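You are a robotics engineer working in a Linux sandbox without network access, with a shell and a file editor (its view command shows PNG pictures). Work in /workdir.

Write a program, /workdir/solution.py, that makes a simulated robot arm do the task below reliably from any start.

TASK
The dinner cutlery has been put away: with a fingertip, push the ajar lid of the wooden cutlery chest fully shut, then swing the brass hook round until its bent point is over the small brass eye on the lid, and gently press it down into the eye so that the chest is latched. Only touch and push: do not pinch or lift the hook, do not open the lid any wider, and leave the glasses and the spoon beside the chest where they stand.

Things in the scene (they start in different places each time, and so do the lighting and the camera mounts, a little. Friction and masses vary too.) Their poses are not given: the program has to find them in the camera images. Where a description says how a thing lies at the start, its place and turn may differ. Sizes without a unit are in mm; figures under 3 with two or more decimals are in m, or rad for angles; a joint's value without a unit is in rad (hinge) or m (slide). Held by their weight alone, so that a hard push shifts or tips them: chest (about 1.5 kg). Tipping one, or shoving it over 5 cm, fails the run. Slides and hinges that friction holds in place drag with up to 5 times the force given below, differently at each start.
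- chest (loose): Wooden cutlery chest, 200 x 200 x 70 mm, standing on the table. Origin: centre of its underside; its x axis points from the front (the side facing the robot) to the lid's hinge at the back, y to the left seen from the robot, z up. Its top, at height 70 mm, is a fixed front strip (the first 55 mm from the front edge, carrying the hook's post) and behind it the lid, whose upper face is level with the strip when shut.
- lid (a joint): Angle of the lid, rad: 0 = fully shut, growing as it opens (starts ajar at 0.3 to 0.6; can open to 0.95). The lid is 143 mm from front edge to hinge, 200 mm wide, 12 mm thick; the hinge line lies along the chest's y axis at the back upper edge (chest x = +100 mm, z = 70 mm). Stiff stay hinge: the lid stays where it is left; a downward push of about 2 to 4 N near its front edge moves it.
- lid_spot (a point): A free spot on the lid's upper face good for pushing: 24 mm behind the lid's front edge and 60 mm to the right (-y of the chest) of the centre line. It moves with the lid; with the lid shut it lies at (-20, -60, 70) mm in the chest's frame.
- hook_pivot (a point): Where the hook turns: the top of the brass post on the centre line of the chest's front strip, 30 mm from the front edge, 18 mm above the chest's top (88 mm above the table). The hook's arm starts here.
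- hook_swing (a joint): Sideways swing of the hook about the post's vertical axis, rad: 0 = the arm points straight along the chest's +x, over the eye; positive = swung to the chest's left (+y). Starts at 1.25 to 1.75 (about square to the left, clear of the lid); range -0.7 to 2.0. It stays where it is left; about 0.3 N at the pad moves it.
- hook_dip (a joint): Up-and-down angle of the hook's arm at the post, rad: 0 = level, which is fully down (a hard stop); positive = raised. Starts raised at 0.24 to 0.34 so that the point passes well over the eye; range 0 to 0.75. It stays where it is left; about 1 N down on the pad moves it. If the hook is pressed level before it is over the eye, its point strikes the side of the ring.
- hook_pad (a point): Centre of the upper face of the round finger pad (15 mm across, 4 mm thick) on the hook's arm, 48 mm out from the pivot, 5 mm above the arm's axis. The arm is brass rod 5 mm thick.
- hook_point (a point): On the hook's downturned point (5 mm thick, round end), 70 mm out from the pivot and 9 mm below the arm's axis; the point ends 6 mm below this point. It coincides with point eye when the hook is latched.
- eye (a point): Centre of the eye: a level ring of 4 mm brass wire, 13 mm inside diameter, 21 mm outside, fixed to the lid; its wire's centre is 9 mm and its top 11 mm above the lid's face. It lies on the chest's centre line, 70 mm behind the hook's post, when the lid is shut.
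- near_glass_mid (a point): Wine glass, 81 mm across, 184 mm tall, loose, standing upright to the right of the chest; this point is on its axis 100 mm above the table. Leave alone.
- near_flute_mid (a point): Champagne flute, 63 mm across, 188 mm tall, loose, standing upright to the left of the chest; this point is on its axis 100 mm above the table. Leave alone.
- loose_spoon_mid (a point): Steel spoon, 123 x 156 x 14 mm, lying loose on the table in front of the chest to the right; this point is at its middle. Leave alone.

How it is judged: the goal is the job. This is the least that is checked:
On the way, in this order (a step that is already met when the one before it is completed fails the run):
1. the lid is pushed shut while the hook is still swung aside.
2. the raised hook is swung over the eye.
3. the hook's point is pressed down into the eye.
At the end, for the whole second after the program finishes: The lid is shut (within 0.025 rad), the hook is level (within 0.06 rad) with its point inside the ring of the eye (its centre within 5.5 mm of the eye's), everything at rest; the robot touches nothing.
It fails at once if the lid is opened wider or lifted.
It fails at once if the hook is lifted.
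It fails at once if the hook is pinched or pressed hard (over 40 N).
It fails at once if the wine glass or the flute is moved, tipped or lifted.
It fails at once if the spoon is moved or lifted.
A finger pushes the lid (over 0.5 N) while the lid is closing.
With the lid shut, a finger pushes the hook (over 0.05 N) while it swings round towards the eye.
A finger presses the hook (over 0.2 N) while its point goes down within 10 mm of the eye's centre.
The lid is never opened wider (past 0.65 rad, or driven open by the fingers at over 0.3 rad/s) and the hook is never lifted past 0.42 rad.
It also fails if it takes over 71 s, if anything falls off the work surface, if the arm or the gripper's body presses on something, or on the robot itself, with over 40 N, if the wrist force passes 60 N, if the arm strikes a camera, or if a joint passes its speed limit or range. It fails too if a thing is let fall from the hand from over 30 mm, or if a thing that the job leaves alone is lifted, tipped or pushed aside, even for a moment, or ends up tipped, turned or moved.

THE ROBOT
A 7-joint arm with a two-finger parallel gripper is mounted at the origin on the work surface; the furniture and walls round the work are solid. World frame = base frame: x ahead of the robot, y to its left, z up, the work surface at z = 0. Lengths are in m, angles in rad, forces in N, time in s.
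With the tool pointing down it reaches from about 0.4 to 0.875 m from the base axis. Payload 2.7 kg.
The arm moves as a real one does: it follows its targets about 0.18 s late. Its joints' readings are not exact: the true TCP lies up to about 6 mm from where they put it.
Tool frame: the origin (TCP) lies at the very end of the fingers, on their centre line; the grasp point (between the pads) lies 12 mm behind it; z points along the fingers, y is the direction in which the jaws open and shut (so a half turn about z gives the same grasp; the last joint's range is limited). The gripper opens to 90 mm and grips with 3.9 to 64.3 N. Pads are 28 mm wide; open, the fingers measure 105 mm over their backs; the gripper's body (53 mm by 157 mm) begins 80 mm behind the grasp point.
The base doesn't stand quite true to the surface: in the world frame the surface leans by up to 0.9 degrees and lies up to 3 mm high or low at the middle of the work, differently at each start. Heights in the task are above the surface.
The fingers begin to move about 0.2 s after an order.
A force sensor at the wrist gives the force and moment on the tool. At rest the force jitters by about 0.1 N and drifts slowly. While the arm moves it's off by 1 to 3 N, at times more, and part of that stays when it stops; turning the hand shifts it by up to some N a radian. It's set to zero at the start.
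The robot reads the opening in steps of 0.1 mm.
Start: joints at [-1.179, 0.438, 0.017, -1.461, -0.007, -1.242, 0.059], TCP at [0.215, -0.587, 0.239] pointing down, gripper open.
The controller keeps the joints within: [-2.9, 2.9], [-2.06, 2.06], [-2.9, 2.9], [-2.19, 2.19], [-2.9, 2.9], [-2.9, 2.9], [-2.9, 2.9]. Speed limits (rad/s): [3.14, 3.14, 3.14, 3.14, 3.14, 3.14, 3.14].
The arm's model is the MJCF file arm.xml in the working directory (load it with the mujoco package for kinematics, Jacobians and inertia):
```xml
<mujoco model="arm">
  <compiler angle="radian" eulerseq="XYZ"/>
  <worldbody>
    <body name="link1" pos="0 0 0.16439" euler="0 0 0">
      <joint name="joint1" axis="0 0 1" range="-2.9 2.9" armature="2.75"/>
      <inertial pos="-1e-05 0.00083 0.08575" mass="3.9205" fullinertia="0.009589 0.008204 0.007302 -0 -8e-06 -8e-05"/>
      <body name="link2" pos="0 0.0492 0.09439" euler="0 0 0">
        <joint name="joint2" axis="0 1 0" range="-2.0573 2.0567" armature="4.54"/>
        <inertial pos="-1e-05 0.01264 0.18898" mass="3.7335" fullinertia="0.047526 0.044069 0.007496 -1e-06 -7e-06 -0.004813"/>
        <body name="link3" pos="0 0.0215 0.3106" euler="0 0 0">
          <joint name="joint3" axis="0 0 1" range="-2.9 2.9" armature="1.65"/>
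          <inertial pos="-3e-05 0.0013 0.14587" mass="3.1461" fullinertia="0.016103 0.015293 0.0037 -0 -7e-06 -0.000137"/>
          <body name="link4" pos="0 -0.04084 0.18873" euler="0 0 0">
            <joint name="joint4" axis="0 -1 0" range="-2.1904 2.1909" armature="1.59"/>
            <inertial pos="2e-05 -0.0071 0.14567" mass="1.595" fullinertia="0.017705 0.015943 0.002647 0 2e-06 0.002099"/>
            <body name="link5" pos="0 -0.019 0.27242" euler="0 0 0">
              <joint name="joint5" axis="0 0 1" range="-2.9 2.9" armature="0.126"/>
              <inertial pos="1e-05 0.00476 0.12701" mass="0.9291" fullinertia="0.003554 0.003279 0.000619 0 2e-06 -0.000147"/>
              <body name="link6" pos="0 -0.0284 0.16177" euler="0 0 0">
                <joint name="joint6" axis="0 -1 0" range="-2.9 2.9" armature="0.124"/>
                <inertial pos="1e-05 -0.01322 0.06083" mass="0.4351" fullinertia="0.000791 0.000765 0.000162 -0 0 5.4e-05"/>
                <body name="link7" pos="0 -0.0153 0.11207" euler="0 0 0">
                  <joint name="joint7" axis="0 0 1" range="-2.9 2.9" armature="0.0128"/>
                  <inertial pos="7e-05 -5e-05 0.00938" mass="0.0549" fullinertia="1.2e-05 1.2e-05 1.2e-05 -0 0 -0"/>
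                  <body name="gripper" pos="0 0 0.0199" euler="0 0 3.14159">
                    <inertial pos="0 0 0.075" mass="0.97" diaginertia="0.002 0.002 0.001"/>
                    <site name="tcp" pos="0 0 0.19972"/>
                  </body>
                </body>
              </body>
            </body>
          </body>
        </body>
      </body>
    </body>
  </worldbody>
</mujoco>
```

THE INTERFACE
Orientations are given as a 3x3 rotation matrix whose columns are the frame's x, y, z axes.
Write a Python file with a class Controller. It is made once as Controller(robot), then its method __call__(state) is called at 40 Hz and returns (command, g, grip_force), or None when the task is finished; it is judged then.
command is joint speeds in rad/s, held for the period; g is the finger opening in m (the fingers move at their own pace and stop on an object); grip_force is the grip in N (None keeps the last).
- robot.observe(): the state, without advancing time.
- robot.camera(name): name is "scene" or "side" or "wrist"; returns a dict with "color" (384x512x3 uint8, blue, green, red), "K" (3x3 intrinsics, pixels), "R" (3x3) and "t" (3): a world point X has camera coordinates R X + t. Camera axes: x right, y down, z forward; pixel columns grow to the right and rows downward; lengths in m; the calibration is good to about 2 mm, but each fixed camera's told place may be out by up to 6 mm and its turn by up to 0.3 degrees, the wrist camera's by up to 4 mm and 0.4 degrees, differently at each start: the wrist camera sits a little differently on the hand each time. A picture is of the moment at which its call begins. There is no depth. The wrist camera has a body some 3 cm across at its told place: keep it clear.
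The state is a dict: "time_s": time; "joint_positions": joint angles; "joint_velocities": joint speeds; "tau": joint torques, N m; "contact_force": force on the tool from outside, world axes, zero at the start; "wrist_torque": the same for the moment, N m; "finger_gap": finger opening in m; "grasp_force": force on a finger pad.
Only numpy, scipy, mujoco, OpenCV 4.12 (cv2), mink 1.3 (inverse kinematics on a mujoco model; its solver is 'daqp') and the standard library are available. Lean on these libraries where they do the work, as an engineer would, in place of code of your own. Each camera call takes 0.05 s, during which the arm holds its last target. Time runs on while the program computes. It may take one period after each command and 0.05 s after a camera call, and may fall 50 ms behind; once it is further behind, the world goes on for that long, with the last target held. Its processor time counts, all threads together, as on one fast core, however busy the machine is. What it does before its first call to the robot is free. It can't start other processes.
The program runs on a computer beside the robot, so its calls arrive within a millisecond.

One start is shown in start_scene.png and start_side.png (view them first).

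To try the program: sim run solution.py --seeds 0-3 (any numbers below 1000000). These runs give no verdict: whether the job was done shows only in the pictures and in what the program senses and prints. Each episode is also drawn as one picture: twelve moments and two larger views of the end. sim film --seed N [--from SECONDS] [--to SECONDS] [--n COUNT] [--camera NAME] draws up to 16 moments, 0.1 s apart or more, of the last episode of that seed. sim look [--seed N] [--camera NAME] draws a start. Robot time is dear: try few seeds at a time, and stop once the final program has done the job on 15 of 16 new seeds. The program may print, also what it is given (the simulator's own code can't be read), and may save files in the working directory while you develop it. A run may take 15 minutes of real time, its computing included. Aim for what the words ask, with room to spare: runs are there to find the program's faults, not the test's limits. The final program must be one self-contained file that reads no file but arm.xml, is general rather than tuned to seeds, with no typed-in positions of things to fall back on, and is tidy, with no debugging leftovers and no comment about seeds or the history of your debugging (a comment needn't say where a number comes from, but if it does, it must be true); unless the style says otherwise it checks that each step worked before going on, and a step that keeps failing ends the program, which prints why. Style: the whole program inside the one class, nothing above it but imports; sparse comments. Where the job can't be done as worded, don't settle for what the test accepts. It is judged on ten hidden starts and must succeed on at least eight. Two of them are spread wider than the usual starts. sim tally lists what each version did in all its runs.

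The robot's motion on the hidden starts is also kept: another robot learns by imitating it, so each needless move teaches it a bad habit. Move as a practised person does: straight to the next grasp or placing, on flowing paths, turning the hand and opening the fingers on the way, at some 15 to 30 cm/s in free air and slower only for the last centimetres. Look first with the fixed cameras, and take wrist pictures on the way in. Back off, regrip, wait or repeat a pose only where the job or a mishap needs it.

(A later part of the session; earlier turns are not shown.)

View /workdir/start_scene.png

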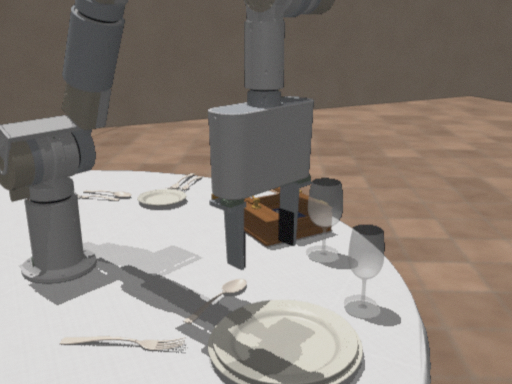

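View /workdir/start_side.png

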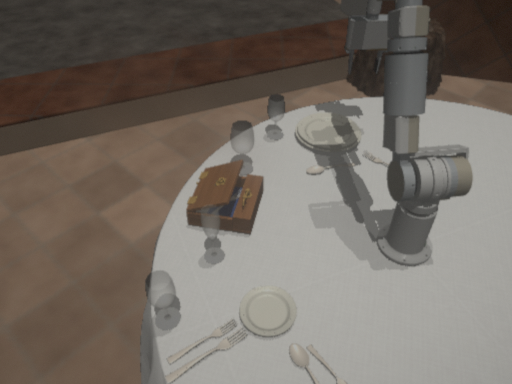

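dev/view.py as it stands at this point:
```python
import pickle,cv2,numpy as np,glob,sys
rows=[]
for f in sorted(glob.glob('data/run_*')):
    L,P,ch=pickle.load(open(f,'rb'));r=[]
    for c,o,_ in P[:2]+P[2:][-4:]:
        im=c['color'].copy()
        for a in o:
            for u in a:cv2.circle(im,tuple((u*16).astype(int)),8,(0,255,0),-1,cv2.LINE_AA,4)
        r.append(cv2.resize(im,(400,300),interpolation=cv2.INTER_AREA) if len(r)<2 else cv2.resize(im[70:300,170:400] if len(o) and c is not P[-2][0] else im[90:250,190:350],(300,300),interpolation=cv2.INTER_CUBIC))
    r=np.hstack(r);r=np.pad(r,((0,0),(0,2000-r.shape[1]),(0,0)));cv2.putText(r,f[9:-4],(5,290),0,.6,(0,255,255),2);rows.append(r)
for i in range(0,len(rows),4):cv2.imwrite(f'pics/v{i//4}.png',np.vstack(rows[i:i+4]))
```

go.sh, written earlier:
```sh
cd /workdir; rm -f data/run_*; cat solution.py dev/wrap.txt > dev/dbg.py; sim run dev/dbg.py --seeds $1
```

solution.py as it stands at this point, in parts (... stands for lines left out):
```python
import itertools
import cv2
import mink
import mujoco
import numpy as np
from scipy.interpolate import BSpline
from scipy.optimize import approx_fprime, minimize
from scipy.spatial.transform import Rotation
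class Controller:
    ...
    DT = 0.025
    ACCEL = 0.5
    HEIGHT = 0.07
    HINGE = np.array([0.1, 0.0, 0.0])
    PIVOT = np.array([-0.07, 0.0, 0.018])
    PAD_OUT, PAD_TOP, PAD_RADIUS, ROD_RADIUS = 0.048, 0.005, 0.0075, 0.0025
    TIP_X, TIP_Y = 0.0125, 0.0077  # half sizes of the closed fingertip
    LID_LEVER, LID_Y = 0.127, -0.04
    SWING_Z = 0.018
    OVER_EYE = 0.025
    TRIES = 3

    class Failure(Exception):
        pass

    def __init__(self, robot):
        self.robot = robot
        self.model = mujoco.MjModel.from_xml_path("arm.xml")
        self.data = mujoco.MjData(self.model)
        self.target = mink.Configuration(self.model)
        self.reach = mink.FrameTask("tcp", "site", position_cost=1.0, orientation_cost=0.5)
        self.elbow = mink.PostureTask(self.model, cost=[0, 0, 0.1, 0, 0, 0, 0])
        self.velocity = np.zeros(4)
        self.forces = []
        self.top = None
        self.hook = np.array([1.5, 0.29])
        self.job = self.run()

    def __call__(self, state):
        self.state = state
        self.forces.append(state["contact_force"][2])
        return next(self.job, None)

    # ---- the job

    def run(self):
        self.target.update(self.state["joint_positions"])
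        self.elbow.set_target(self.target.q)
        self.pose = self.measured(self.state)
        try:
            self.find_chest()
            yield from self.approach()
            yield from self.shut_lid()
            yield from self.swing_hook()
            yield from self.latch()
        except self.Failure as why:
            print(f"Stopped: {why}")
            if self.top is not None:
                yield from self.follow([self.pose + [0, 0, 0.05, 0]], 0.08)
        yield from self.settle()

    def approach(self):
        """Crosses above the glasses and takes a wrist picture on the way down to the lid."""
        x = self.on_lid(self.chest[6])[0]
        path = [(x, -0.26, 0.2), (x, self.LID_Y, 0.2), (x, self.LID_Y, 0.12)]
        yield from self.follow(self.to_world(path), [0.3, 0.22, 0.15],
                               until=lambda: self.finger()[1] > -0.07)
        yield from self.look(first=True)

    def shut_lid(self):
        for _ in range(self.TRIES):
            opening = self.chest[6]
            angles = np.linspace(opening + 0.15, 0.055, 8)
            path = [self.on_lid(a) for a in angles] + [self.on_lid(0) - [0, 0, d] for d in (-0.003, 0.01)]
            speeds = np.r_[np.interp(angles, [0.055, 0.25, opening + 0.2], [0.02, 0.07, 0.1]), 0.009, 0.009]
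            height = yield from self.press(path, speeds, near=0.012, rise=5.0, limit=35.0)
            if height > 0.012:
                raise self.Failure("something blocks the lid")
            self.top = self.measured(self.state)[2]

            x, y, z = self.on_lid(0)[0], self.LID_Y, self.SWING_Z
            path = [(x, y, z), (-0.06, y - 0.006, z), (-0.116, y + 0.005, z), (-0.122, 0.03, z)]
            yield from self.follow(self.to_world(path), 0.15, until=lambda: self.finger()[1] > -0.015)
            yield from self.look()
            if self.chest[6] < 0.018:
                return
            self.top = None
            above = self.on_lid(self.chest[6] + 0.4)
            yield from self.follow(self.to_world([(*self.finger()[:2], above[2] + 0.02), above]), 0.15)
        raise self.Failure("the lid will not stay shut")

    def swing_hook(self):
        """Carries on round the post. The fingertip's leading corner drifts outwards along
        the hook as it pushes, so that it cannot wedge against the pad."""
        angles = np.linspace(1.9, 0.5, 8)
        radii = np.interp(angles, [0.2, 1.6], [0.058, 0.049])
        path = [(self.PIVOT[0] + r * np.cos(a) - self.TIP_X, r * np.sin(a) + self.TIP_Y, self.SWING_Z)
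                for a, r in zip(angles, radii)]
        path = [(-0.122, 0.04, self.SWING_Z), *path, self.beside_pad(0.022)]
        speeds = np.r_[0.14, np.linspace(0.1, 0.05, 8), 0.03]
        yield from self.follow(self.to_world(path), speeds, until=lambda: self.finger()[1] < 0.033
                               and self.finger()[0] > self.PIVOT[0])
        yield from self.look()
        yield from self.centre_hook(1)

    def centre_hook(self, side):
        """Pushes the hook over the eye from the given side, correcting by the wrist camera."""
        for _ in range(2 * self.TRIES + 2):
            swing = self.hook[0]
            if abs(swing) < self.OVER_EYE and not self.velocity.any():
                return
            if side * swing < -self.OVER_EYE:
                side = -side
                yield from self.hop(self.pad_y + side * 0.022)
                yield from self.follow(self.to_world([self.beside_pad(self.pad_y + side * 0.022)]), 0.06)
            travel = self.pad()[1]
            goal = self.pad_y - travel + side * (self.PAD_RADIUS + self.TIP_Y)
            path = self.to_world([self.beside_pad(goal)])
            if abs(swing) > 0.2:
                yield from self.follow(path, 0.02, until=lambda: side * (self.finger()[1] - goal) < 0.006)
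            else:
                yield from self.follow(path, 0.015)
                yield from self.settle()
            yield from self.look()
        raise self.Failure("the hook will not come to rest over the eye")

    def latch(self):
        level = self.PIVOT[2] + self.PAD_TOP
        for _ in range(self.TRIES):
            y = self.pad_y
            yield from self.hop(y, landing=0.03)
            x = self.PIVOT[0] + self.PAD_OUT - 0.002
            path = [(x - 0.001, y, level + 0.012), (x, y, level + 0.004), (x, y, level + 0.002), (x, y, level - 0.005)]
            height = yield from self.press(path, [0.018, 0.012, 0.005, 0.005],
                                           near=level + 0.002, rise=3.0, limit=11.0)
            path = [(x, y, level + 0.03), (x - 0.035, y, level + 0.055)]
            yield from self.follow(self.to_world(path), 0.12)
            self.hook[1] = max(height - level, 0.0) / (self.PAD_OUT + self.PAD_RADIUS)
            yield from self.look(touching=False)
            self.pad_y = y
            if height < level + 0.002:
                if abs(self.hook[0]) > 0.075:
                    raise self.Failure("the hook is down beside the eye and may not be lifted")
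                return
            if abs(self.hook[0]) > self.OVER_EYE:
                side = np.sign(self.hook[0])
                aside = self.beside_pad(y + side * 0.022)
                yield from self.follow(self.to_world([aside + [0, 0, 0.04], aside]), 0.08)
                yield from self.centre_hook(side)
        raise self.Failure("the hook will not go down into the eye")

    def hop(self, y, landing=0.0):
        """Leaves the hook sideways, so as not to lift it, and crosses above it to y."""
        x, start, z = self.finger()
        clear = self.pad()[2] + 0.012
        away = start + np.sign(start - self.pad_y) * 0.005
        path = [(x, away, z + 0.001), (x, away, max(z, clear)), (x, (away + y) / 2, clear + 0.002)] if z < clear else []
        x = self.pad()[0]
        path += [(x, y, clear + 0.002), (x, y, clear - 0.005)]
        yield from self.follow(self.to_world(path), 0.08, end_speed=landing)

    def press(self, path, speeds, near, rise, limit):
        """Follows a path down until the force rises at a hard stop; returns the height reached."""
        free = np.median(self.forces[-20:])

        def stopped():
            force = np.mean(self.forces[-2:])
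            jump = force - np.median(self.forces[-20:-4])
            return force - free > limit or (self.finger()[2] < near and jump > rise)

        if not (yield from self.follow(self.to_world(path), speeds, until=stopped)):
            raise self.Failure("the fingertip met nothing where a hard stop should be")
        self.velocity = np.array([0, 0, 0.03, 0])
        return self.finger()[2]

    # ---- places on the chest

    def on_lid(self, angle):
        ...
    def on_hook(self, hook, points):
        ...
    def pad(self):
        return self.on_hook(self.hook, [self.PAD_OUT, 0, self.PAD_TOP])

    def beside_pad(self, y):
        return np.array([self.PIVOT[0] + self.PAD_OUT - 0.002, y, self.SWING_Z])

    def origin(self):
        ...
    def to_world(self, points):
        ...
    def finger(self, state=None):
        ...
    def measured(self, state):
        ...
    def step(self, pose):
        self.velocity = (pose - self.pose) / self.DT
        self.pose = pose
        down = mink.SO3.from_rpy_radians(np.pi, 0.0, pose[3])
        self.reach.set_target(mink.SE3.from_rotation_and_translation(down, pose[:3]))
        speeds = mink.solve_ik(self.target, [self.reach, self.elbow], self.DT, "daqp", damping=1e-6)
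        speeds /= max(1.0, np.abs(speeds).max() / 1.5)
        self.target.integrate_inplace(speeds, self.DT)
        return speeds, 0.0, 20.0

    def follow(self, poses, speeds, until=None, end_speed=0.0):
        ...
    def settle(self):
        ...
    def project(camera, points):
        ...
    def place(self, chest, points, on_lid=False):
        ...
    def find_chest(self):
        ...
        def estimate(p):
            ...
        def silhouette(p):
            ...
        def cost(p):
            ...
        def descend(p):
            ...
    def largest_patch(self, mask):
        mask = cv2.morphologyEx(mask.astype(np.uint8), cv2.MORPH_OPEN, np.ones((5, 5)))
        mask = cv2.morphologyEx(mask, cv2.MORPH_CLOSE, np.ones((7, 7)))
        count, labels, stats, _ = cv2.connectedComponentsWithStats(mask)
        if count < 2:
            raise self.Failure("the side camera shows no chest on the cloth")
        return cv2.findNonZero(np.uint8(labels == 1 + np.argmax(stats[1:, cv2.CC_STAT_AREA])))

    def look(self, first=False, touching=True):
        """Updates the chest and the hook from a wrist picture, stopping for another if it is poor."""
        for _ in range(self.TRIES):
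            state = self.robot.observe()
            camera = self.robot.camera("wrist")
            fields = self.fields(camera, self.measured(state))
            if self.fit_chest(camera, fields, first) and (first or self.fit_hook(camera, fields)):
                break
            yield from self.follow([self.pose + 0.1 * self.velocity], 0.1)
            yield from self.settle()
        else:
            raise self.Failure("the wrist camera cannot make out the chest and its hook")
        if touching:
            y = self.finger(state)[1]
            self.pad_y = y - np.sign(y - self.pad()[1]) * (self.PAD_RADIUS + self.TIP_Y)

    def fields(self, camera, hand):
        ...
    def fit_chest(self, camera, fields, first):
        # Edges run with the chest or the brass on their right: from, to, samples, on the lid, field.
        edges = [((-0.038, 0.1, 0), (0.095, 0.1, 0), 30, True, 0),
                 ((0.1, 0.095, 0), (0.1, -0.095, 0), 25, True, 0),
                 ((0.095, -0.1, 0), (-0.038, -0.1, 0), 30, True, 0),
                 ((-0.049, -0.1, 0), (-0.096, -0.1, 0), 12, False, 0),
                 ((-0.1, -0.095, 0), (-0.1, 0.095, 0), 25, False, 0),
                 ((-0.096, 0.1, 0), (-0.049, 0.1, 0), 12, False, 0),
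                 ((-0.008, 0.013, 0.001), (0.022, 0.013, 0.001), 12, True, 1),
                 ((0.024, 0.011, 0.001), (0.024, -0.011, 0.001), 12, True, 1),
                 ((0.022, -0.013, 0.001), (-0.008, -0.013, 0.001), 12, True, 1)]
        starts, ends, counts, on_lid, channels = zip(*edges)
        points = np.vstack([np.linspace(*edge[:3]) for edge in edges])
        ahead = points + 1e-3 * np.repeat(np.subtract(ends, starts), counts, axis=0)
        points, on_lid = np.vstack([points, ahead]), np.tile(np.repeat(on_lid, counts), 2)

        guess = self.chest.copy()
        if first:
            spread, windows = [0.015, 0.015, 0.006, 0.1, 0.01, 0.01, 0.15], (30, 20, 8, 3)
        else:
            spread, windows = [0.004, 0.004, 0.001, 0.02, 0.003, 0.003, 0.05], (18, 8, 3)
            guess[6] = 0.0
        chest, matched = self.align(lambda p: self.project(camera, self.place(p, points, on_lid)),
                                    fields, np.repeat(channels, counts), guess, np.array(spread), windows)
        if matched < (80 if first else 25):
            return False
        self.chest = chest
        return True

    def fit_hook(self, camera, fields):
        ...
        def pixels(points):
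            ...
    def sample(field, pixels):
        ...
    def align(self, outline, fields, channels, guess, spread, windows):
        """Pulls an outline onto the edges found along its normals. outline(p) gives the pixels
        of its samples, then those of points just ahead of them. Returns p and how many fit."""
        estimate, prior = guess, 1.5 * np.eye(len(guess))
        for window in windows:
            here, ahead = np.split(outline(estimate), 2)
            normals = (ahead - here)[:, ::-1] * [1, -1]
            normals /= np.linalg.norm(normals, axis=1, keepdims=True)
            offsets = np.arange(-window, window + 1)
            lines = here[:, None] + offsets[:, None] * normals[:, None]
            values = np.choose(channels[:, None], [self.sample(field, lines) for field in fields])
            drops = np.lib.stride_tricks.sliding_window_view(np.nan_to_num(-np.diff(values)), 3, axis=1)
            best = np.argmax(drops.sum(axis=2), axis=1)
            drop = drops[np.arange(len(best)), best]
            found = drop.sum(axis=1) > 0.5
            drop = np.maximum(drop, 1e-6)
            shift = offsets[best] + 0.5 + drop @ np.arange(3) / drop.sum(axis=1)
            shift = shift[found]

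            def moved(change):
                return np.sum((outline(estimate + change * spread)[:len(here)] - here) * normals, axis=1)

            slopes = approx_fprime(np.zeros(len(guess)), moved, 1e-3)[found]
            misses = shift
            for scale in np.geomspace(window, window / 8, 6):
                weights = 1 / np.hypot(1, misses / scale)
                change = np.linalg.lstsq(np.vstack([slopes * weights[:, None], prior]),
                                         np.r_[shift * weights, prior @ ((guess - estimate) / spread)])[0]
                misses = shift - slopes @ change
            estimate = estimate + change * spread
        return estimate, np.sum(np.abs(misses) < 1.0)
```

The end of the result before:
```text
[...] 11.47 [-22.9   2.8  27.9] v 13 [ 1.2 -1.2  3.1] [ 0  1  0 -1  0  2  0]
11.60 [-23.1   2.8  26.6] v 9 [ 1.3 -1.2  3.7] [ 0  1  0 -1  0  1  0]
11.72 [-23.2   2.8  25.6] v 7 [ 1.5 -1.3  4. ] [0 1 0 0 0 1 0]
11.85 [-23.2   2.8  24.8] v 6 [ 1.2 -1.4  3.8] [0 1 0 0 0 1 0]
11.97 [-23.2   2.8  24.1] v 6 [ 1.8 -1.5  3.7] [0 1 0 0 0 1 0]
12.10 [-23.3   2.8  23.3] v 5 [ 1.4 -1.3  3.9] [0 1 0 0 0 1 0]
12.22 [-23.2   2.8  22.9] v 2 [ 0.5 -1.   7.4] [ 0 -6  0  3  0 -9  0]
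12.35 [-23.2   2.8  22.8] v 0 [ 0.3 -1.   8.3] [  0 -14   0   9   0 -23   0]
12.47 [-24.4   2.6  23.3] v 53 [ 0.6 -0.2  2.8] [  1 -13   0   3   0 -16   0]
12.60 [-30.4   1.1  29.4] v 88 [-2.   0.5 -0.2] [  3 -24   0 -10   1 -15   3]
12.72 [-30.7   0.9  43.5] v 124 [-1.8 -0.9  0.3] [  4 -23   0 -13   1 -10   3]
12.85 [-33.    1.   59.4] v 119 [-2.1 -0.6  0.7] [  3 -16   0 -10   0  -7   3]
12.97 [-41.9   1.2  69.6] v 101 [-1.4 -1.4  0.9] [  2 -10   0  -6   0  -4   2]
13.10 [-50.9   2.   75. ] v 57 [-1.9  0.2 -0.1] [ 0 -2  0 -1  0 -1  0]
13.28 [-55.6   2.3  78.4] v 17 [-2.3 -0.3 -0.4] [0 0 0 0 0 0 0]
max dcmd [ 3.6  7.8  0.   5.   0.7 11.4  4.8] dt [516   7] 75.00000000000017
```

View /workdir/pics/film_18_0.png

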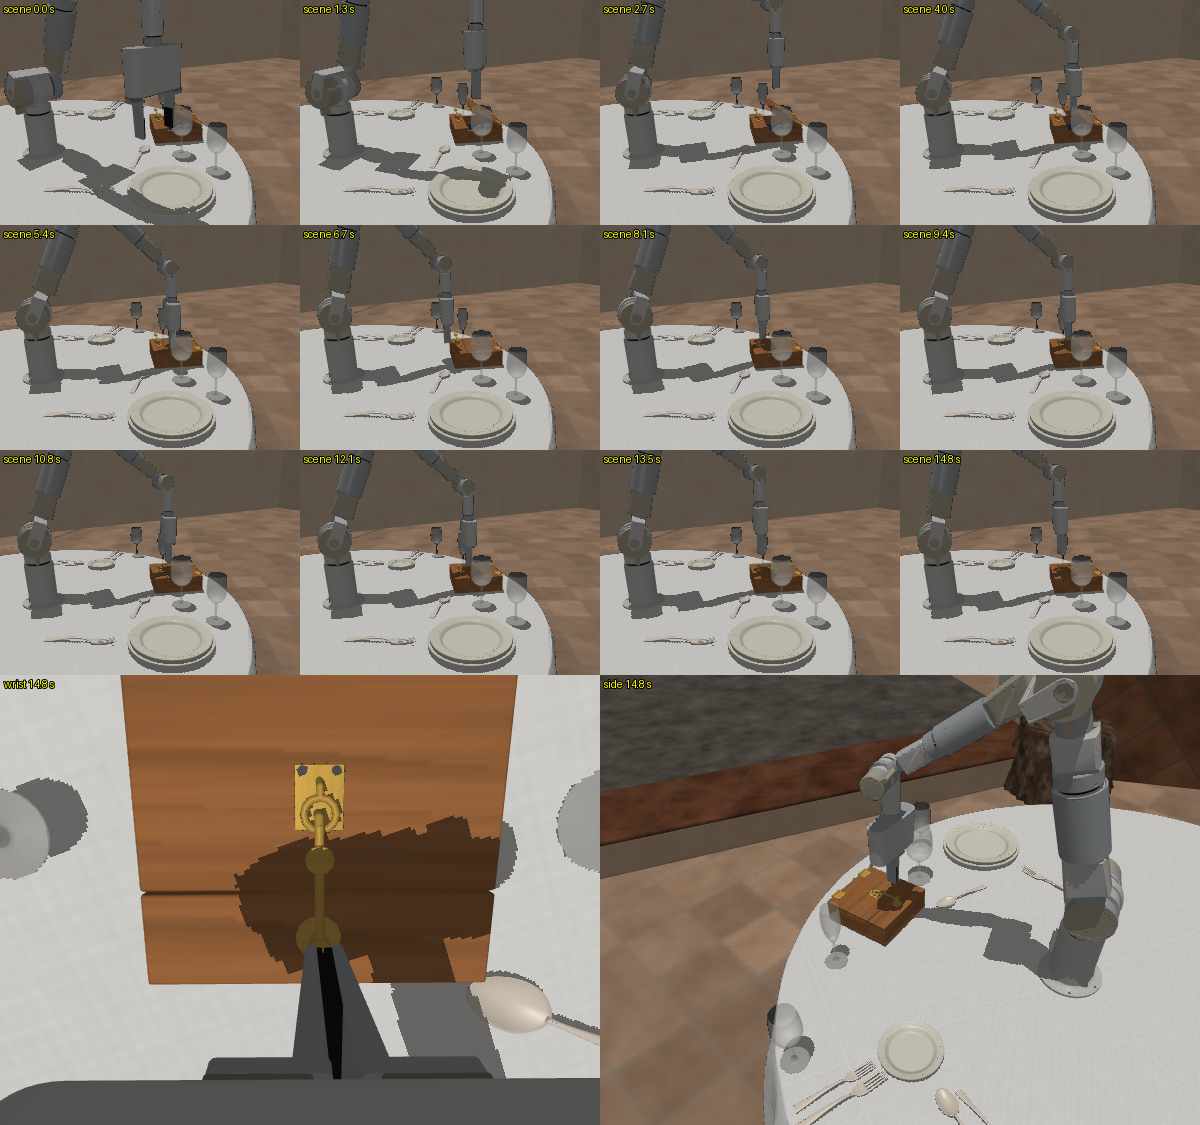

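```bash
cd /workdir; python3 - <<'E'
s=open('solution.py').read()
a=s.index("    def run(self):");b=s.index("    def press(self")
s=s[:a]+'''    def run(self):
        self.target.update(self.state["joint_positions"])
        self.elbow.set_target(self.target.q)
        self.pose = self.measured(self.state)
        try:
            self.find_chest()
            yield from self.approach()
            yield from self.shut_lid()
            yield from self.swing_hook()
            yield from self.latch()
        except self.Failure as why:
            print(f"Stopped: {why}")
            if self.pose[2] < 2 * self.HEIGHT:
                yield from self.follow([self.pose + [0, 0, 0.05, 0]], 0.08)
        yield from self.settle()

    def approach(self):
        """Crosses above the glasses and takes a wrist picture on the way down to the lid."""
        x = self.on_lid(self.chest[6] + self.LID_LEAD)[0]
        poses = self.to_world([(x, -0.26, 0.2), (x, self.LID_Y, 0.2), (x, self.LID_Y, 0.12)])
        before, after = np.linalg.norm(np.diff([self.pose[:2], *poses[:2, :2]], axis=0), axis=1)
        poses[0, 3] += (self.pose[3] - poses[0, 3]) * after / (before + after)
        yield from self.follow(poses, [0.3, 0.22, 0.15], until=lambda: self.finger()[1] > -0.065)
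        yield from self.look(first=True)

    def shut_lid(self):
        """Pushes the lid down along its arc, then checks it while going round the hook's post."""
        x, y, z = self.on_lid(0)[0], self.LID_Y, self.SWING_Z
        for attempt in range(self.TRIES):
            angles = np.linspace(self.chest[6] + self.LID_LEAD, 0.055, 8)
            path = [*map(self.on_lid, angles), (x, y, 0.003), (x, y, -0.01)]
            speeds = np.r_[np.interp(angles, [0.055, 0.25, 0.7], [0.02, 0.07, 0.1]), 0.009, 0.009]
            height = yield from self.press(path, speeds, near=0.012, rise=5.0 + 8.0 * attempt, limit=35.0)
            if height > 0.012:
                raise self.Failure("something blocks the lid")
            self.top = self.measured(self.state)[2]

            path = [(x, y, z), (-0.06, y - 0.006, z), (-0.116, y + 0.005, z), (-0.122, 0.03, z)]
            yield from self.follow(self.to_world(path), 0.15, until=lambda: self.finger()[1] > -0.015)
            yield from self.look()
            if self.chest[6] < self.SHUT:
                return
            self.top = None
            above = self.on_lid(self.chest[6] + 0.4)
            yield from self.follow(self.to_world([(*self.finger()[:2], above[2] + 0.02), above]), 0.15)
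        raise self.Failure("the lid will not stay shut")

    def swing_hook(self):
        """Carries on round the post. The fingertip's leading corner drifts outwards along
        the hook as it pushes, so that it cannot wedge against the pad."""
        angles = np.linspace(1.9, 0.5, 8)
        radii = np.interp(angles, [0.2, 1.6], [0.058, 0.049])
        arc = [(self.PIVOT[0] + r * np.cos(a) - self.TIP_X, r * np.sin(a) + self.TIP_Y, self.SWING_Z)
               for a, r in zip(angles, radii)]
        path = [(-0.122, 0.04, self.SWING_Z), *arc, (self.PAD_X, 0.022, self.SWING_Z)]
        speeds = np.r_[0.14, np.linspace(0.1, 0.05, 8), 0.03]

        def nearly_round():
            x, y, _ = self.finger()
            return x > self.PIVOT[0] and y < 0.033

        yield from self.follow(self.to_world(path), speeds, until=nearly_round)
        yield from self.look(pushing_from=1)
        yield from self.centre_hook(1)

    def centre_hook(self, side):
        """Pushes the hook over the eye from the given side, correcting by the wrist camera."""
        for _ in range(2 * self.TRIES + 2):
            swing = self.hook[0]
            if abs(swing) < self.OVER_EYE and not self.velocity.any():
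                return
            if side * swing < -self.OVER_EYE:
                side = -side
                yield from self.go_beside_pad(side)
            goal = self.skew + side * self.GAP
            poses = self.to_world([(self.PAD_X, goal, self.SWING_Z)])
            if abs(swing) > 0.2:
                yield from self.follow(poses, 0.02, until=lambda: side * (self.finger()[1] - goal) < 0.006)
            else:
                yield from self.follow(poses, 0.015)
                yield from self.settle()
            yield from self.look(pushing_from=side)
        raise self.Failure("the hook will not come to rest over the eye")

    def latch(self):
        level = self.PIVOT[2] + self.PAD_TOP
        for _ in range(self.TRIES):
            x, y = self.PAD_X, self.pad()[1]
            path = [*self.over_hook(y), (x - 0.002, y, self.pad()[2] + 0.006)]
            yield from self.follow(self.to_world(path), 0.09, end_speed=0.03)
            path = [(x - 0.001, y, (self.pad()[2] + level) / 2 + 0.004),
                    (x, y, level + 0.003), (x, y, level + 0.001), (x, y, level - 0.005)]
            height = yield from self.press(path, [0.018, 0.012, 0.005, 0.005],
                                           near=level + 0.002, rise=3.0, limit=12.0)
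            self.hook[1] = max(height - level, 0.0) / (self.PAD_OUT + self.PAD_RADIUS)

            yield from self.follow(self.to_world([(x, y, level + 0.03), (x - 0.035, y, level + 0.055)]), 0.12)
            yield from self.look()
            if self.chest[6] > self.SHUT:
                raise self.Failure("the lid has come open under the hook")
            if height < level + 0.002:
                if abs(self.hook[0]) > 3 * self.OVER_EYE:
                    raise self.Failure("the hook is down beside the eye and may not be lifted")
                return
            if abs(self.hook[0]) > self.OVER_EYE:
                side = np.sign(self.hook[0])
                yield from self.go_beside_pad(side)
                yield from self.centre_hook(side)
        raise self.Failure("the hook will not go down into the eye")

    def go_beside_pad(self, side):
        y = self.pad()[1] + side * (self.GAP + 0.009)
        above = self.over_hook(y)
        yield from self.follow(self.to_world([*above, above[-1] - [0, 0, 0.01], (self.PAD_X, y, self.SWING_Z)]), 0.08)

    def over_hook(self, y):
        """A path to above y that first leaves the hook sideways, so as not to lift it."""
        x, start, z = self.finger()
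        _, pad_y, pad_z = self.pad()
        clear = pad_z + 0.013
        path = []
        if z < pad_z:
            away = start + np.sign(start - pad_y) * 0.006
            path = [((x, (start + 2 * away) / 3, z)), (x, away, z + 0.002), (x, away, clear)]
        return np.array([*path, (self.PAD_X - 0.002, y, clear)])

'''+s[b:]
s=s.replace("[((x, (start + 2 * away) / 3, z)),","[(x, (start + 2 * away) / 3, z),")
s=s.replace('''        return self.on_hook(self.hook, [self.PAD_OUT, 0, self.PAD_TOP])

    def beside_pad(self, y):
        return np.array([self.PIVOT[0] + self.PAD_OUT - 0.002, y, self.SWING_Z])
''','''        """The pad's top, as the fingertip finds it."""
        return self.on_hook(self.hook, [self.PAD_OUT, 0, self.PAD_TOP]) + [0, self.skew, 0]
''')
s=s.replace("def look(self, first=False, touching=True):","def look(self, first=False, pushing_from=0):")
s=s.replace('''        if touching:
            y = self.finger(state)[1]
            self.pad_y = y - np.sign(y - self.pad()[1]) * (self.PAD_RADIUS + self.TIP_Y)
''','''        if pushing_from:
            felt = self.finger(state)[1] - pushing_from * self.GAP
            self.skew = np.clip(self.skew + felt - self.pad()[1], -0.009, 0.009)
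''')
s=s.replace('''    LID_LEVER, LID_Y = 0.127, -0.04
    SWING_Z = 0.018
    OVER_EYE = 0.025
''','''    GAP = PAD_RADIUS + TIP_Y
    LID_LEVER, LID_Y, LID_LEAD = 0.127, -0.04, 0.15
    PAD_X, SWING_Z = -0.024, 0.018
    SHUT, OVER_EYE = 0.02, 0.025
''')
s=s.replace('''        self.top = None
        self.hook = np.array([1.5, 0.29])
''','''        self.top = None  # height of the shut lid, once touched
        self.skew = 0.0  # sideways offset between what the fingertip touches and the camera sees
        self.hook = np.array([1.5, 0.29])  # the swing is found afresh in each picture
''')
s=s.replace("np.array([1.5, 0.29])  # the swing is found afresh in each picture","np.array([np.nan, 0.29])")
s=s.replace("shift = shift[found]\n","shift = shift[found]\n")
open('solution.py','w').write(s)
w=open('dev/wrap.txt').read().replace("'pad_y %.1f'%(getattr(s,'pad_y',0)*1e3)","'skew %.1f'%(s.skew*1e3)")
open('dev/wrap.txt','w').write(w)
E
python3 - <<'E'
import sys;sys.path.insert(0,'/workdir')
import os;os.chdir('/workdir')
from solution import *
c=Controller(None);q=np.array([0, 0.438, 0.017, -1.461, -0.007, -1.242, 0.059]);c.target.update(q);c.elbow.set_target(q);c.pose=c.measured({'joint_positions':q})
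for r in (.45,.4,.37,.34,.31):
    for _ in c.follow([[r,0,.088,0]],.2):pass
    print(r,c.target.q.round(2),c.measured({'joint_positions':c.target.q}).round(4))
E
sh dev/go.sh 3-8; python3 dev/view.py
```

View /workdir/pics/v0.png

```text
0.45 [ 0.06  0.3   0.02 -2.08 -0.01 -0.76  0.08] [ 0.45  -0.     0.088  0.   ]
0.4 [ 0.08  0.23  0.01 -2.19 -0.   -0.73  0.08] [ 0.4013 -0.      0.0885  0.    ]
0.37 [ 0.17  0.22 -0.1  -2.19  0.04 -0.76  0.04] [0.3849 0.     0.094  0.    ]
0.34 [ 0.26  0.21 -0.2  -2.19  0.07 -0.79  0.01] [3.688e-01 0.000e+00 9.990e-02 1.000e-04]
0.31 [ 0.35  0.2  -0.29 -2.19  0.1  -0.82 -0.01] [3.532e-01 0.000e+00 1.062e-01 3.000e-04]
seed 3: ran (14.72 s)
  peaks (forces smoothed over 0.04 s; joint_speed as a share of its limit): {'wrist_N': 18.49, 'joint_speed': 0.16}
  printed:
    coarse [ 0.5303 -0.0766  0.07    0.0578  0.      0.      0.3   ]
    look 2.70 [131] [ 0.5236 -0.0614  0.0648  0.0717  0.0018 -0.0061  0.3326] [ nan 0.29] fing [  4.  -78.7 180.3] skew 0.0
    press 5.53 h 0.8 [ 6.7  6.5  6.5  6.7  6.8  6.7  6.9  6.7  7.3  7.6  7.8 13.3]
    look 6.85 [66, 37] [ 0.5249 -0.0601  0.0651  0.0729  0.0022 -0.006   0.0008] [1.4837 0.2869] fing [-114.2  -14.3   18.8] skew 0.0
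    look 8.65 [66, 16] [ 0.526  -0.0611  0.0656  0.0737  0.0023 -0.0061  0.0077] [0.3961 0.2994] fing [-32.8  33.8  18.8] skew 1.5
    look 9.05 [69, 18] [ 0.5259 -0.0612  0.0656  0.0729  0.0027 -0.0065  0.0049] [0.1186 0.3079] fing [-25.3  21.9  18.8] skew 1.5
    look 9.43 [76, 17] [ 0.5257 -0.0611  0.0656  0.0727  0.0042 -0.0072 -0.0007] [-0.0104  0.3116] fing [-23.4  16.2  18.7] skew 1.4
    press 12.15 h 22.6 [4.4 4.1 4.4 4.4 4.2 4.1 4.3 4.4 4.1 4.3 6.  7.4]
    look 13.07 [111, 36] [ 0.525  -0.061   0.0653  0.0726  0.0047 -0.0074 -0.003 ] [-0.0085  0.0047] fing [-52.6   0.9  76.4] skew 1.4
    file 0.530_-0.077
seed 4: ran (14.1 s)
  peaks (forces smoothed over 0.04 s; joint_speed as a share of its limit): {'wrist_N': 15.56, 'joint_speed': 0.16}
  printed:
    coarse [ 0.604  -0.1014  0.07   -0.3184  0.      0.      0.4341]
    look 2.62 [125] [ 0.5961 -0.0922  0.0634 -0.2775 -0.0059  0.0063  0.4879] [ nan 0.29] fing [ 15.4 -70.6 188.5] skew 0.0
    press 4.95 h 6.4 [ 3.6  3.8  3.4  3.5  3.5  3.7  3.9  3.6  4.1  4.5  4.5 10.9]
    look 6.25 [70, 38] [ 0.5981 -0.0909  0.0644 -0.2741 -0.0057  0.0071 -0.0019] [1.4507 0.288 ] fing [-112.8  -16.4   18.7] skew 0.0
    look 8.07 [68, 11] [ 0.5991 -0.0926  0.0644 -0.2769 -0.0059  0.0071  0.0026] [0.3995 0.2934] fing [-32.7  34.1  18.9] skew 1.6
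    look 8.47 [71, 13] [ 0.5989 -0.0926  0.0645 -0.2774 -0.0061  0.0072 -0.0001] [0.1203 0.2982] fing [-25.2  22.6  18.8] skew 2.0
    look 8.82 [78, 13] [ 0.5988 -0.0925  0.0645 -0.2777 -0.0062  0.0073 -0.0024] [0.0029 0.3057] fing [-23.4  17.5  18.8] skew 2.2
    press 11.53 h 22.5 [3.7 3.6 3.8 3.6 3.8 3.6 3.7 3.9 3.7 4.4 5.9 6.8]
    look 12.45 [112, 40] [ 0.5979 -0.0919  0.0642 -0.2759 -0.0063  0.0079 -0.0045] [ 0.0062 -0.0005] fing [-52.3   1.1  76.4] skew 2.2
    file 0.604_-0.101
seed 5: ran (14.97 s)
  peaks (forces smoothed over 0.04 s; joint_speed as a share of its limit): {'wrist_N': 18.28, 'joint_speed': 0.19}
  printed:
    coarse [ 0.5398  0.1115  0.07   -0.1405  0.      0.      0.3   ]
    look 3.10 [129] [ 0.5367  0.1173  0.0639 -0.1405  0.0027  0.0009  0.3167] [ nan 0.29] fing [  2.7 -68.7 186.5] skew 0.0
    press 5.60 h 4.2 [ 7.3  7.2  7.6  7.6  7.4  7.2  7.2  7.1  7.   6.8  7.1 11.6]
    look 6.90 [69, 39] [ 0.5376  0.1188  0.0649 -0.1368  0.0035  0.0016 -0.0006] [1.451  0.2871] fing [-111.5  -15.9   18.8] skew 0.0
    look 8.75 [64, 16] [ 0.5384  0.1177  0.0653 -0.1397  0.0035  0.0016  0.0046] [0.3573 0.2982] fing [-31.7  33.1  18.8] skew 2.3
    look 9.10 [70, 16] [ 0.5384  0.1178  0.0652 -0.1404  0.0039  0.0013  0.0034] [0.1304 0.3061] fing [-25.4  23.2  18.7] skew 2.3
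    look 9.45 [75, 18] [ 0.5382  0.1179  0.0652 -0.1407  0.0052  0.0006 -0.0014] [0.0174 0.3065] fing [-23.   18.1  18.7] skew 2.2
    press 12.40 h 23.1 [5.3 5.3 5.1 5.1 5.4 5.  5.3 5.4 5.6 6.2 7.6 8.5]
    look 13.32 [111, 36] [ 0.5376  0.1179  0.0648 -0.1385  0.0058  0.0012 -0.0039] [0.019  0.0006] fing [-52.5   3.3  76.4] skew 2.2
    file 0.540_0.112
seed 6: ran (14.85 s)
  peaks (forces smoothed over 0.04 s; joint_speed as a share of its limit): {'wrist_N': 17.25, 'joint_speed': 0.15}
  printed:
    coarse [ 0.546  -0.1402  0.07   -0.0833  0.      0.      0.5753]
    look 2.55 [120] [ 0.5413 -0.1308  0.0696 -0.073   0.0002  0.01    0.5988] [ nan 0.29] fing [ 24.  -73.5 177.6] skew 0.0
    press 5.50 h -0.5 [ 6.8  6.8  7.   6.8  6.3  6.8  6.7  6.5  6.5  6.7  6.9 12.4]
    look 6.83 [66, 37] [ 0.5429 -0.1291  0.0701 -0.0703  0.0004  0.0105 -0.0029] [1.5752 0.2877] fing [-114.3  -14.6   18.8] skew 0.0
    look 8.65 [64, 18] [ 0.5441 -0.1305  0.0702 -0.073   0.0003  0.0105  0.0024] [0.3722 0.2944] fing [-32.5  33.9  18.7] skew 2.5
    look 9.00 [62, 15] [ 0.5439 -0.1305  0.0703 -0.0738  0.0001  0.0106  0.0013] [0.1287 0.3038] fing [-25.6  23.7  18.7] skew 2.8
    look 9.38 [71, 14] [ 0.5438 -0.1305  0.0701 -0.0737  0.0003  0.0104  0.0008] [0.0023 0.3153] fing [-23.4  18.1  18.7] skew 2.8
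    press 12.28 h 22.7 [4.  4.3 4.2 4.3 4.2 4.2 4.2 4.3 4.3 4.6 6.3 7.2]
    look 13.20 [111, 39] [ 0.5427 -0.1301  0.0698 -0.0712  0.0006  0.0111 -0.0046] [ 0.0017 -0.002 ] fing [-52.3   2.6  76.4] skew 2.8
    file 0.546_-0.140
seed 7: ran (14.57 s)
  peaks (forces smoothed over 0.04 s; joint_speed as a share of its limit): {'wrist_N': 15.16, 'joint_speed': 0.16}
  printed:
    coarse [ 0.5706 -0.0555  0.07   -0.2008  0.      0.      0.3547]
    look 2.70 [123] [ 0.5618 -0.0448  0.0675 -0.1754  0.0046  0.0005  0.3918] [ nan 0.29] fing [ 11.3 -71.9 182.2] skew 0.0
    press 5.38 h 1.3 [ 5.1  4.5  4.7  4.7  5.   4.6  4.9  4.6  4.8  5.   4.8 10.4]
    look 6.67 [65, 35] [ 0.564  -0.0427  0.068  -0.1724  0.0052  0.0008 -0.0009] [1.6875 0.2878] fing [-112.9  -17.1   18.8] skew 0.0
    look 8.50 [65, 24] [ 0.565  -0.0444  0.0684 -0.1748  0.0053  0.0008  0.0069] [0.4414 0.2893] fing [-32.5  34.3  18.9] skew 0.1
    look 8.95 [71, 22] [ 0.5649 -0.0444  0.0683 -0.1743  0.0057  0.0003  0.0053] [0.1322 0.2875] fing [-24.8  21.   18.7] skew -0.0
    look 9.32 [79, 20] [ 0.5648 -0.0443  0.0684 -0.1751  0.0066  0.     -0.001 ] [0.0087 0.2857] fing [-23.3  15.4  18.7] skew -0.2
    press 12.00 h 23.0 [3.9 4.2 3.9 3.9 4.3 4.1 4.  3.8 3.8 4.4 6.  7. ]
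    look 12.93 [112, 37] [ 0.5639 -0.044   0.068  -0.1736  0.0069  0.0005 -0.0039] [0.002  0.0051] fing [-52.4  -0.8  76.4] skew -0.2
    file 0.571_-0.056
seed 8: ran (15.37 s)
  peaks (forces smoothed over 0.04 s; joint_speed as a share of its limit): {'wrist_N': 17.9, 'joint_speed': 0.17}
  printed:
    coarse [0.5512 0.0491 0.07   0.2144 0.     0.     0.4645]
    look 3.20 [126] [ 0.5449  0.0698  0.0639  0.2116 -0.0055  0.0057  0.5668] [ nan 0.29] fing [ 11.7 -86.3 183.3] skew 0.0
    press 5.95 h 3.0 [ 6.1  6.6  6.4  6.4  6.5  6.6  6.3  6.3  6.6  6.7  6.6 13.1]
    look 7.28 [66, 35] [ 0.5454  0.0716  0.0651  0.2135 -0.0053  0.0066 -0.0012] [1.4519 0.288 ] fing [-113.4  -14.4   18.8] skew 0.0
    look 9.10 [67, 21] [ 0.5473  0.0705  0.0656  0.2131 -0.0052  0.0066  0.0059] [0.4366 0.3042] fing [-32.7  34.2  18.8] skew 0.3
    look 9.55 [71, 20] [ 0.5471  0.0706  0.0658  0.2129 -0.005   0.0064  0.0019] [0.1179 0.3054] fing [-24.7  20.8  18.8] skew 0.4
    look 9.90 [78, 18] [ 0.5469  0.0707  0.0658  0.2127 -0.0045  0.0063 -0.001 ] [0.0007 0.3074] fing [-23.2  15.6  18.7] skew 0.3
    press 12.80 h 22.7 [3.6 4.  3.8 3.9 3.8 4.2 3.9 3.8 4.  4.1 5.6 6.8]
    look 13.72 [111, 39] [ 0.5458  0.0702  0.0655  0.213  -0.0046  0.0066 -0.0031] [-0.0044 -0.0014] fing [-52.3   0.5  76.4] skew 0.3
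    file 0.551_0.049
seed 3 drawn, picture: /workdir/pics/film_24_3.png
seed 4 drawn, picture: /workdir/pics/film_24_4.png
seed 5 drawn, picture: /workdir/pics/film_24_5.png
seed 6 drawn, picture: /workdir/pics/film_24_6.png
seed 7 drawn, picture: /workdir/pics/film_24_7.png
seed 8 drawn, picture: /workdir/pics/film_24_8.png
6 run
```

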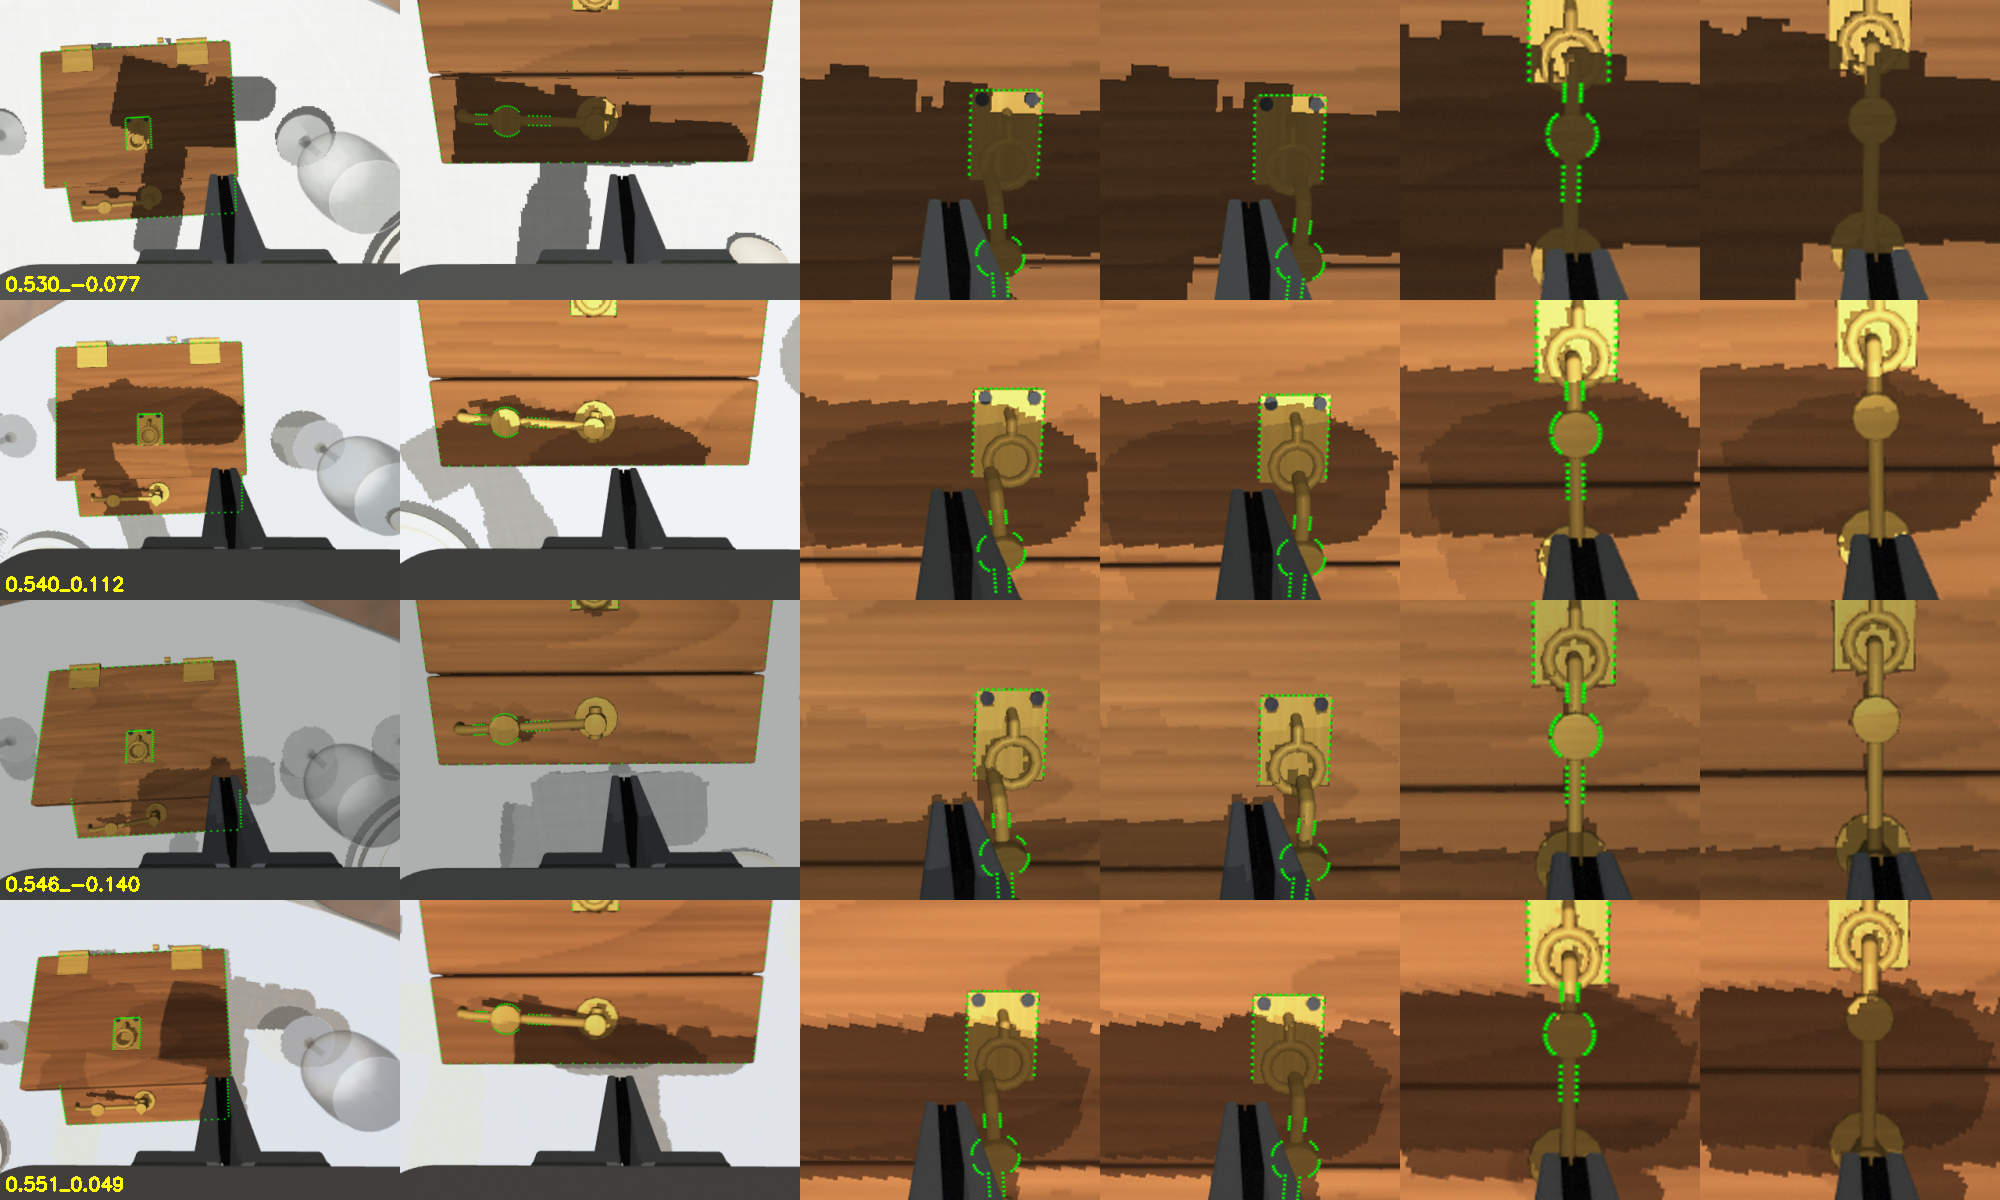

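```bash
cd /workdir; mkdir -p keep; cp data/run_* keep/; python3 - <<'E'
s=open('solution.py').read()
s=s.replace('''        self.reach = mink.FrameTask("tcp", "site", position_cost=1.0, orientation_cost=0.5)
        self.elbow = mink.PostureTask(self.model, cost=[0, 0, 0.1, 0, 0, 0, 0])
''','''        # Position outweighs orientation: close to the base the hand leans to spare the elbow.
        self.reach = mink.FrameTask("tcp", "site", position_cost=1.0, orientation_cost=0.05)
        self.elbow = mink.PostureTask(self.model, cost=[0, 0, 1, 0, 0, 0, 0])
        self.limits = [mink.ConfigurationLimit(self.model, gain=0.3, min_distance_from_limits=0.04)]
''')
s=s.replace('"daqp", damping=1e-6)','"daqp",\n                               damping=1e-8, limits=self.limits)')
s=s.replace("(30, 20, 8, 3)","(48, 30, 16, 8, 3)").replace("(x, y, 0.003), (x, y, -0.01)]","(x, y, 0.004), (x, y, -0.012)]")
s=s.replace("[0.015, 0.015, 0.006, 0.1, 0.01, 0.01, 0.15]","[0.02, 0.02, 0.006, 0.1, 0.01, 0.01, 0.15]")
open('solution.py','w').write(s)
E
cat > dev/capture.py <<'E'
import sys,glob,pickle,time,numpy as np
sys.path.insert(0,'.')
from solution import *
np.set_printoptions(precision=4,suppress=True,linewidth=200)
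c=Controller(None);q=np.array([0, 0.438, 0.017, -1.461, -0.007, -1.242, 0.059]);c.target.update(q);c.elbow.set_target(q);c.pose=c.measured({'joint_positions':q})
for r in (.45,.4,.37,.34,.75):
    for _ in c.follow([[r,0,.088,0]],.2):pass
    print(r,c.target.q.round(2),c.measured({'joint_positions':c.target.q}).round(4),c.data.site_xmat[0][[2,5,8]])
rng=np.random.default_rng(0)
for f in sorted(glob.glob('keep/run_*')):
    L,P,ch=pickle.load(open(f,'rb'));cam,_,st=P[0];F=c.fields(cam,c.measured(st))
    c.chest=np.r_[ch[:2],.07,ch[3],0,0,.45];c.fit_chest(cam,F,True);ref=c.chest.copy();bad=rej=0;t=time.time()
    for i in range(60):
        c.chest=np.r_[ref[:2]+rng.uniform(-.03,.03,2),.07,ref[3]+rng.uniform(-.13,.13),0,0,np.clip(ref[6]+rng.uniform(-.15,.15),.3,.6)]
        if not c.fit_chest(cam,F,True):rej+=1
        elif np.abs(c.chest-ref)[:3].max()>.002 or abs(c.chest-ref)[6]>.03:bad+=1;print(c.chest-ref)
    print(f,'rej',rej,'bad',bad,(time.time()-t)/60)
E
OMP_NUM_THREADS=1 python3 dev/capture.py
```

```text
0.45 [ 0.06  0.3   0.02 -2.08 -0.01 -0.76  0.08] [ 0.45  -0.     0.088  0.   ] [-0.  0. -1.]
0.4 [ 0.06  0.26  0.02 -2.15  0.01 -0.79  0.06] [0.4004 0.     0.0882 0.0003] [-0.0576  0.0105 -0.9983]
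0.37 [ 0.04  0.26  0.02 -2.15  0.04 -0.88  0.03] [0.3712 0.     0.0884 0.0018] [-0.1457  0.0247 -0.989 ]
0.34 [ 0.03  0.27  0.02 -2.15  0.06 -0.96  0.01] [0.342  0.     0.0887 0.0047] [-0.2374  0.0378 -0.9707]
0.75 [ 0.03  0.8   0.02 -1.22 -0.01 -1.12  0.05] [ 0.75  -0.     0.088 -0.   ] [ 0. -0. -1.]
keep/run_0.530_-0.077.pkl rej 0 bad 0 0.008440574010213217
keep/run_0.540_0.112.pkl rej 0 bad 0 0.008453170458475748
keep/run_0.546_-0.140.pkl rej 0 bad 0 0.008618179957071941
keep/run_0.551_0.049.pkl rej 0 bad 0 0.008503206570943196
keep/run_0.571_-0.056.pkl rej 0 bad 0 0.008789579073588053
keep/run_0.604_-0.101.pkl rej 0 bad 0 0.009167555967966716
```

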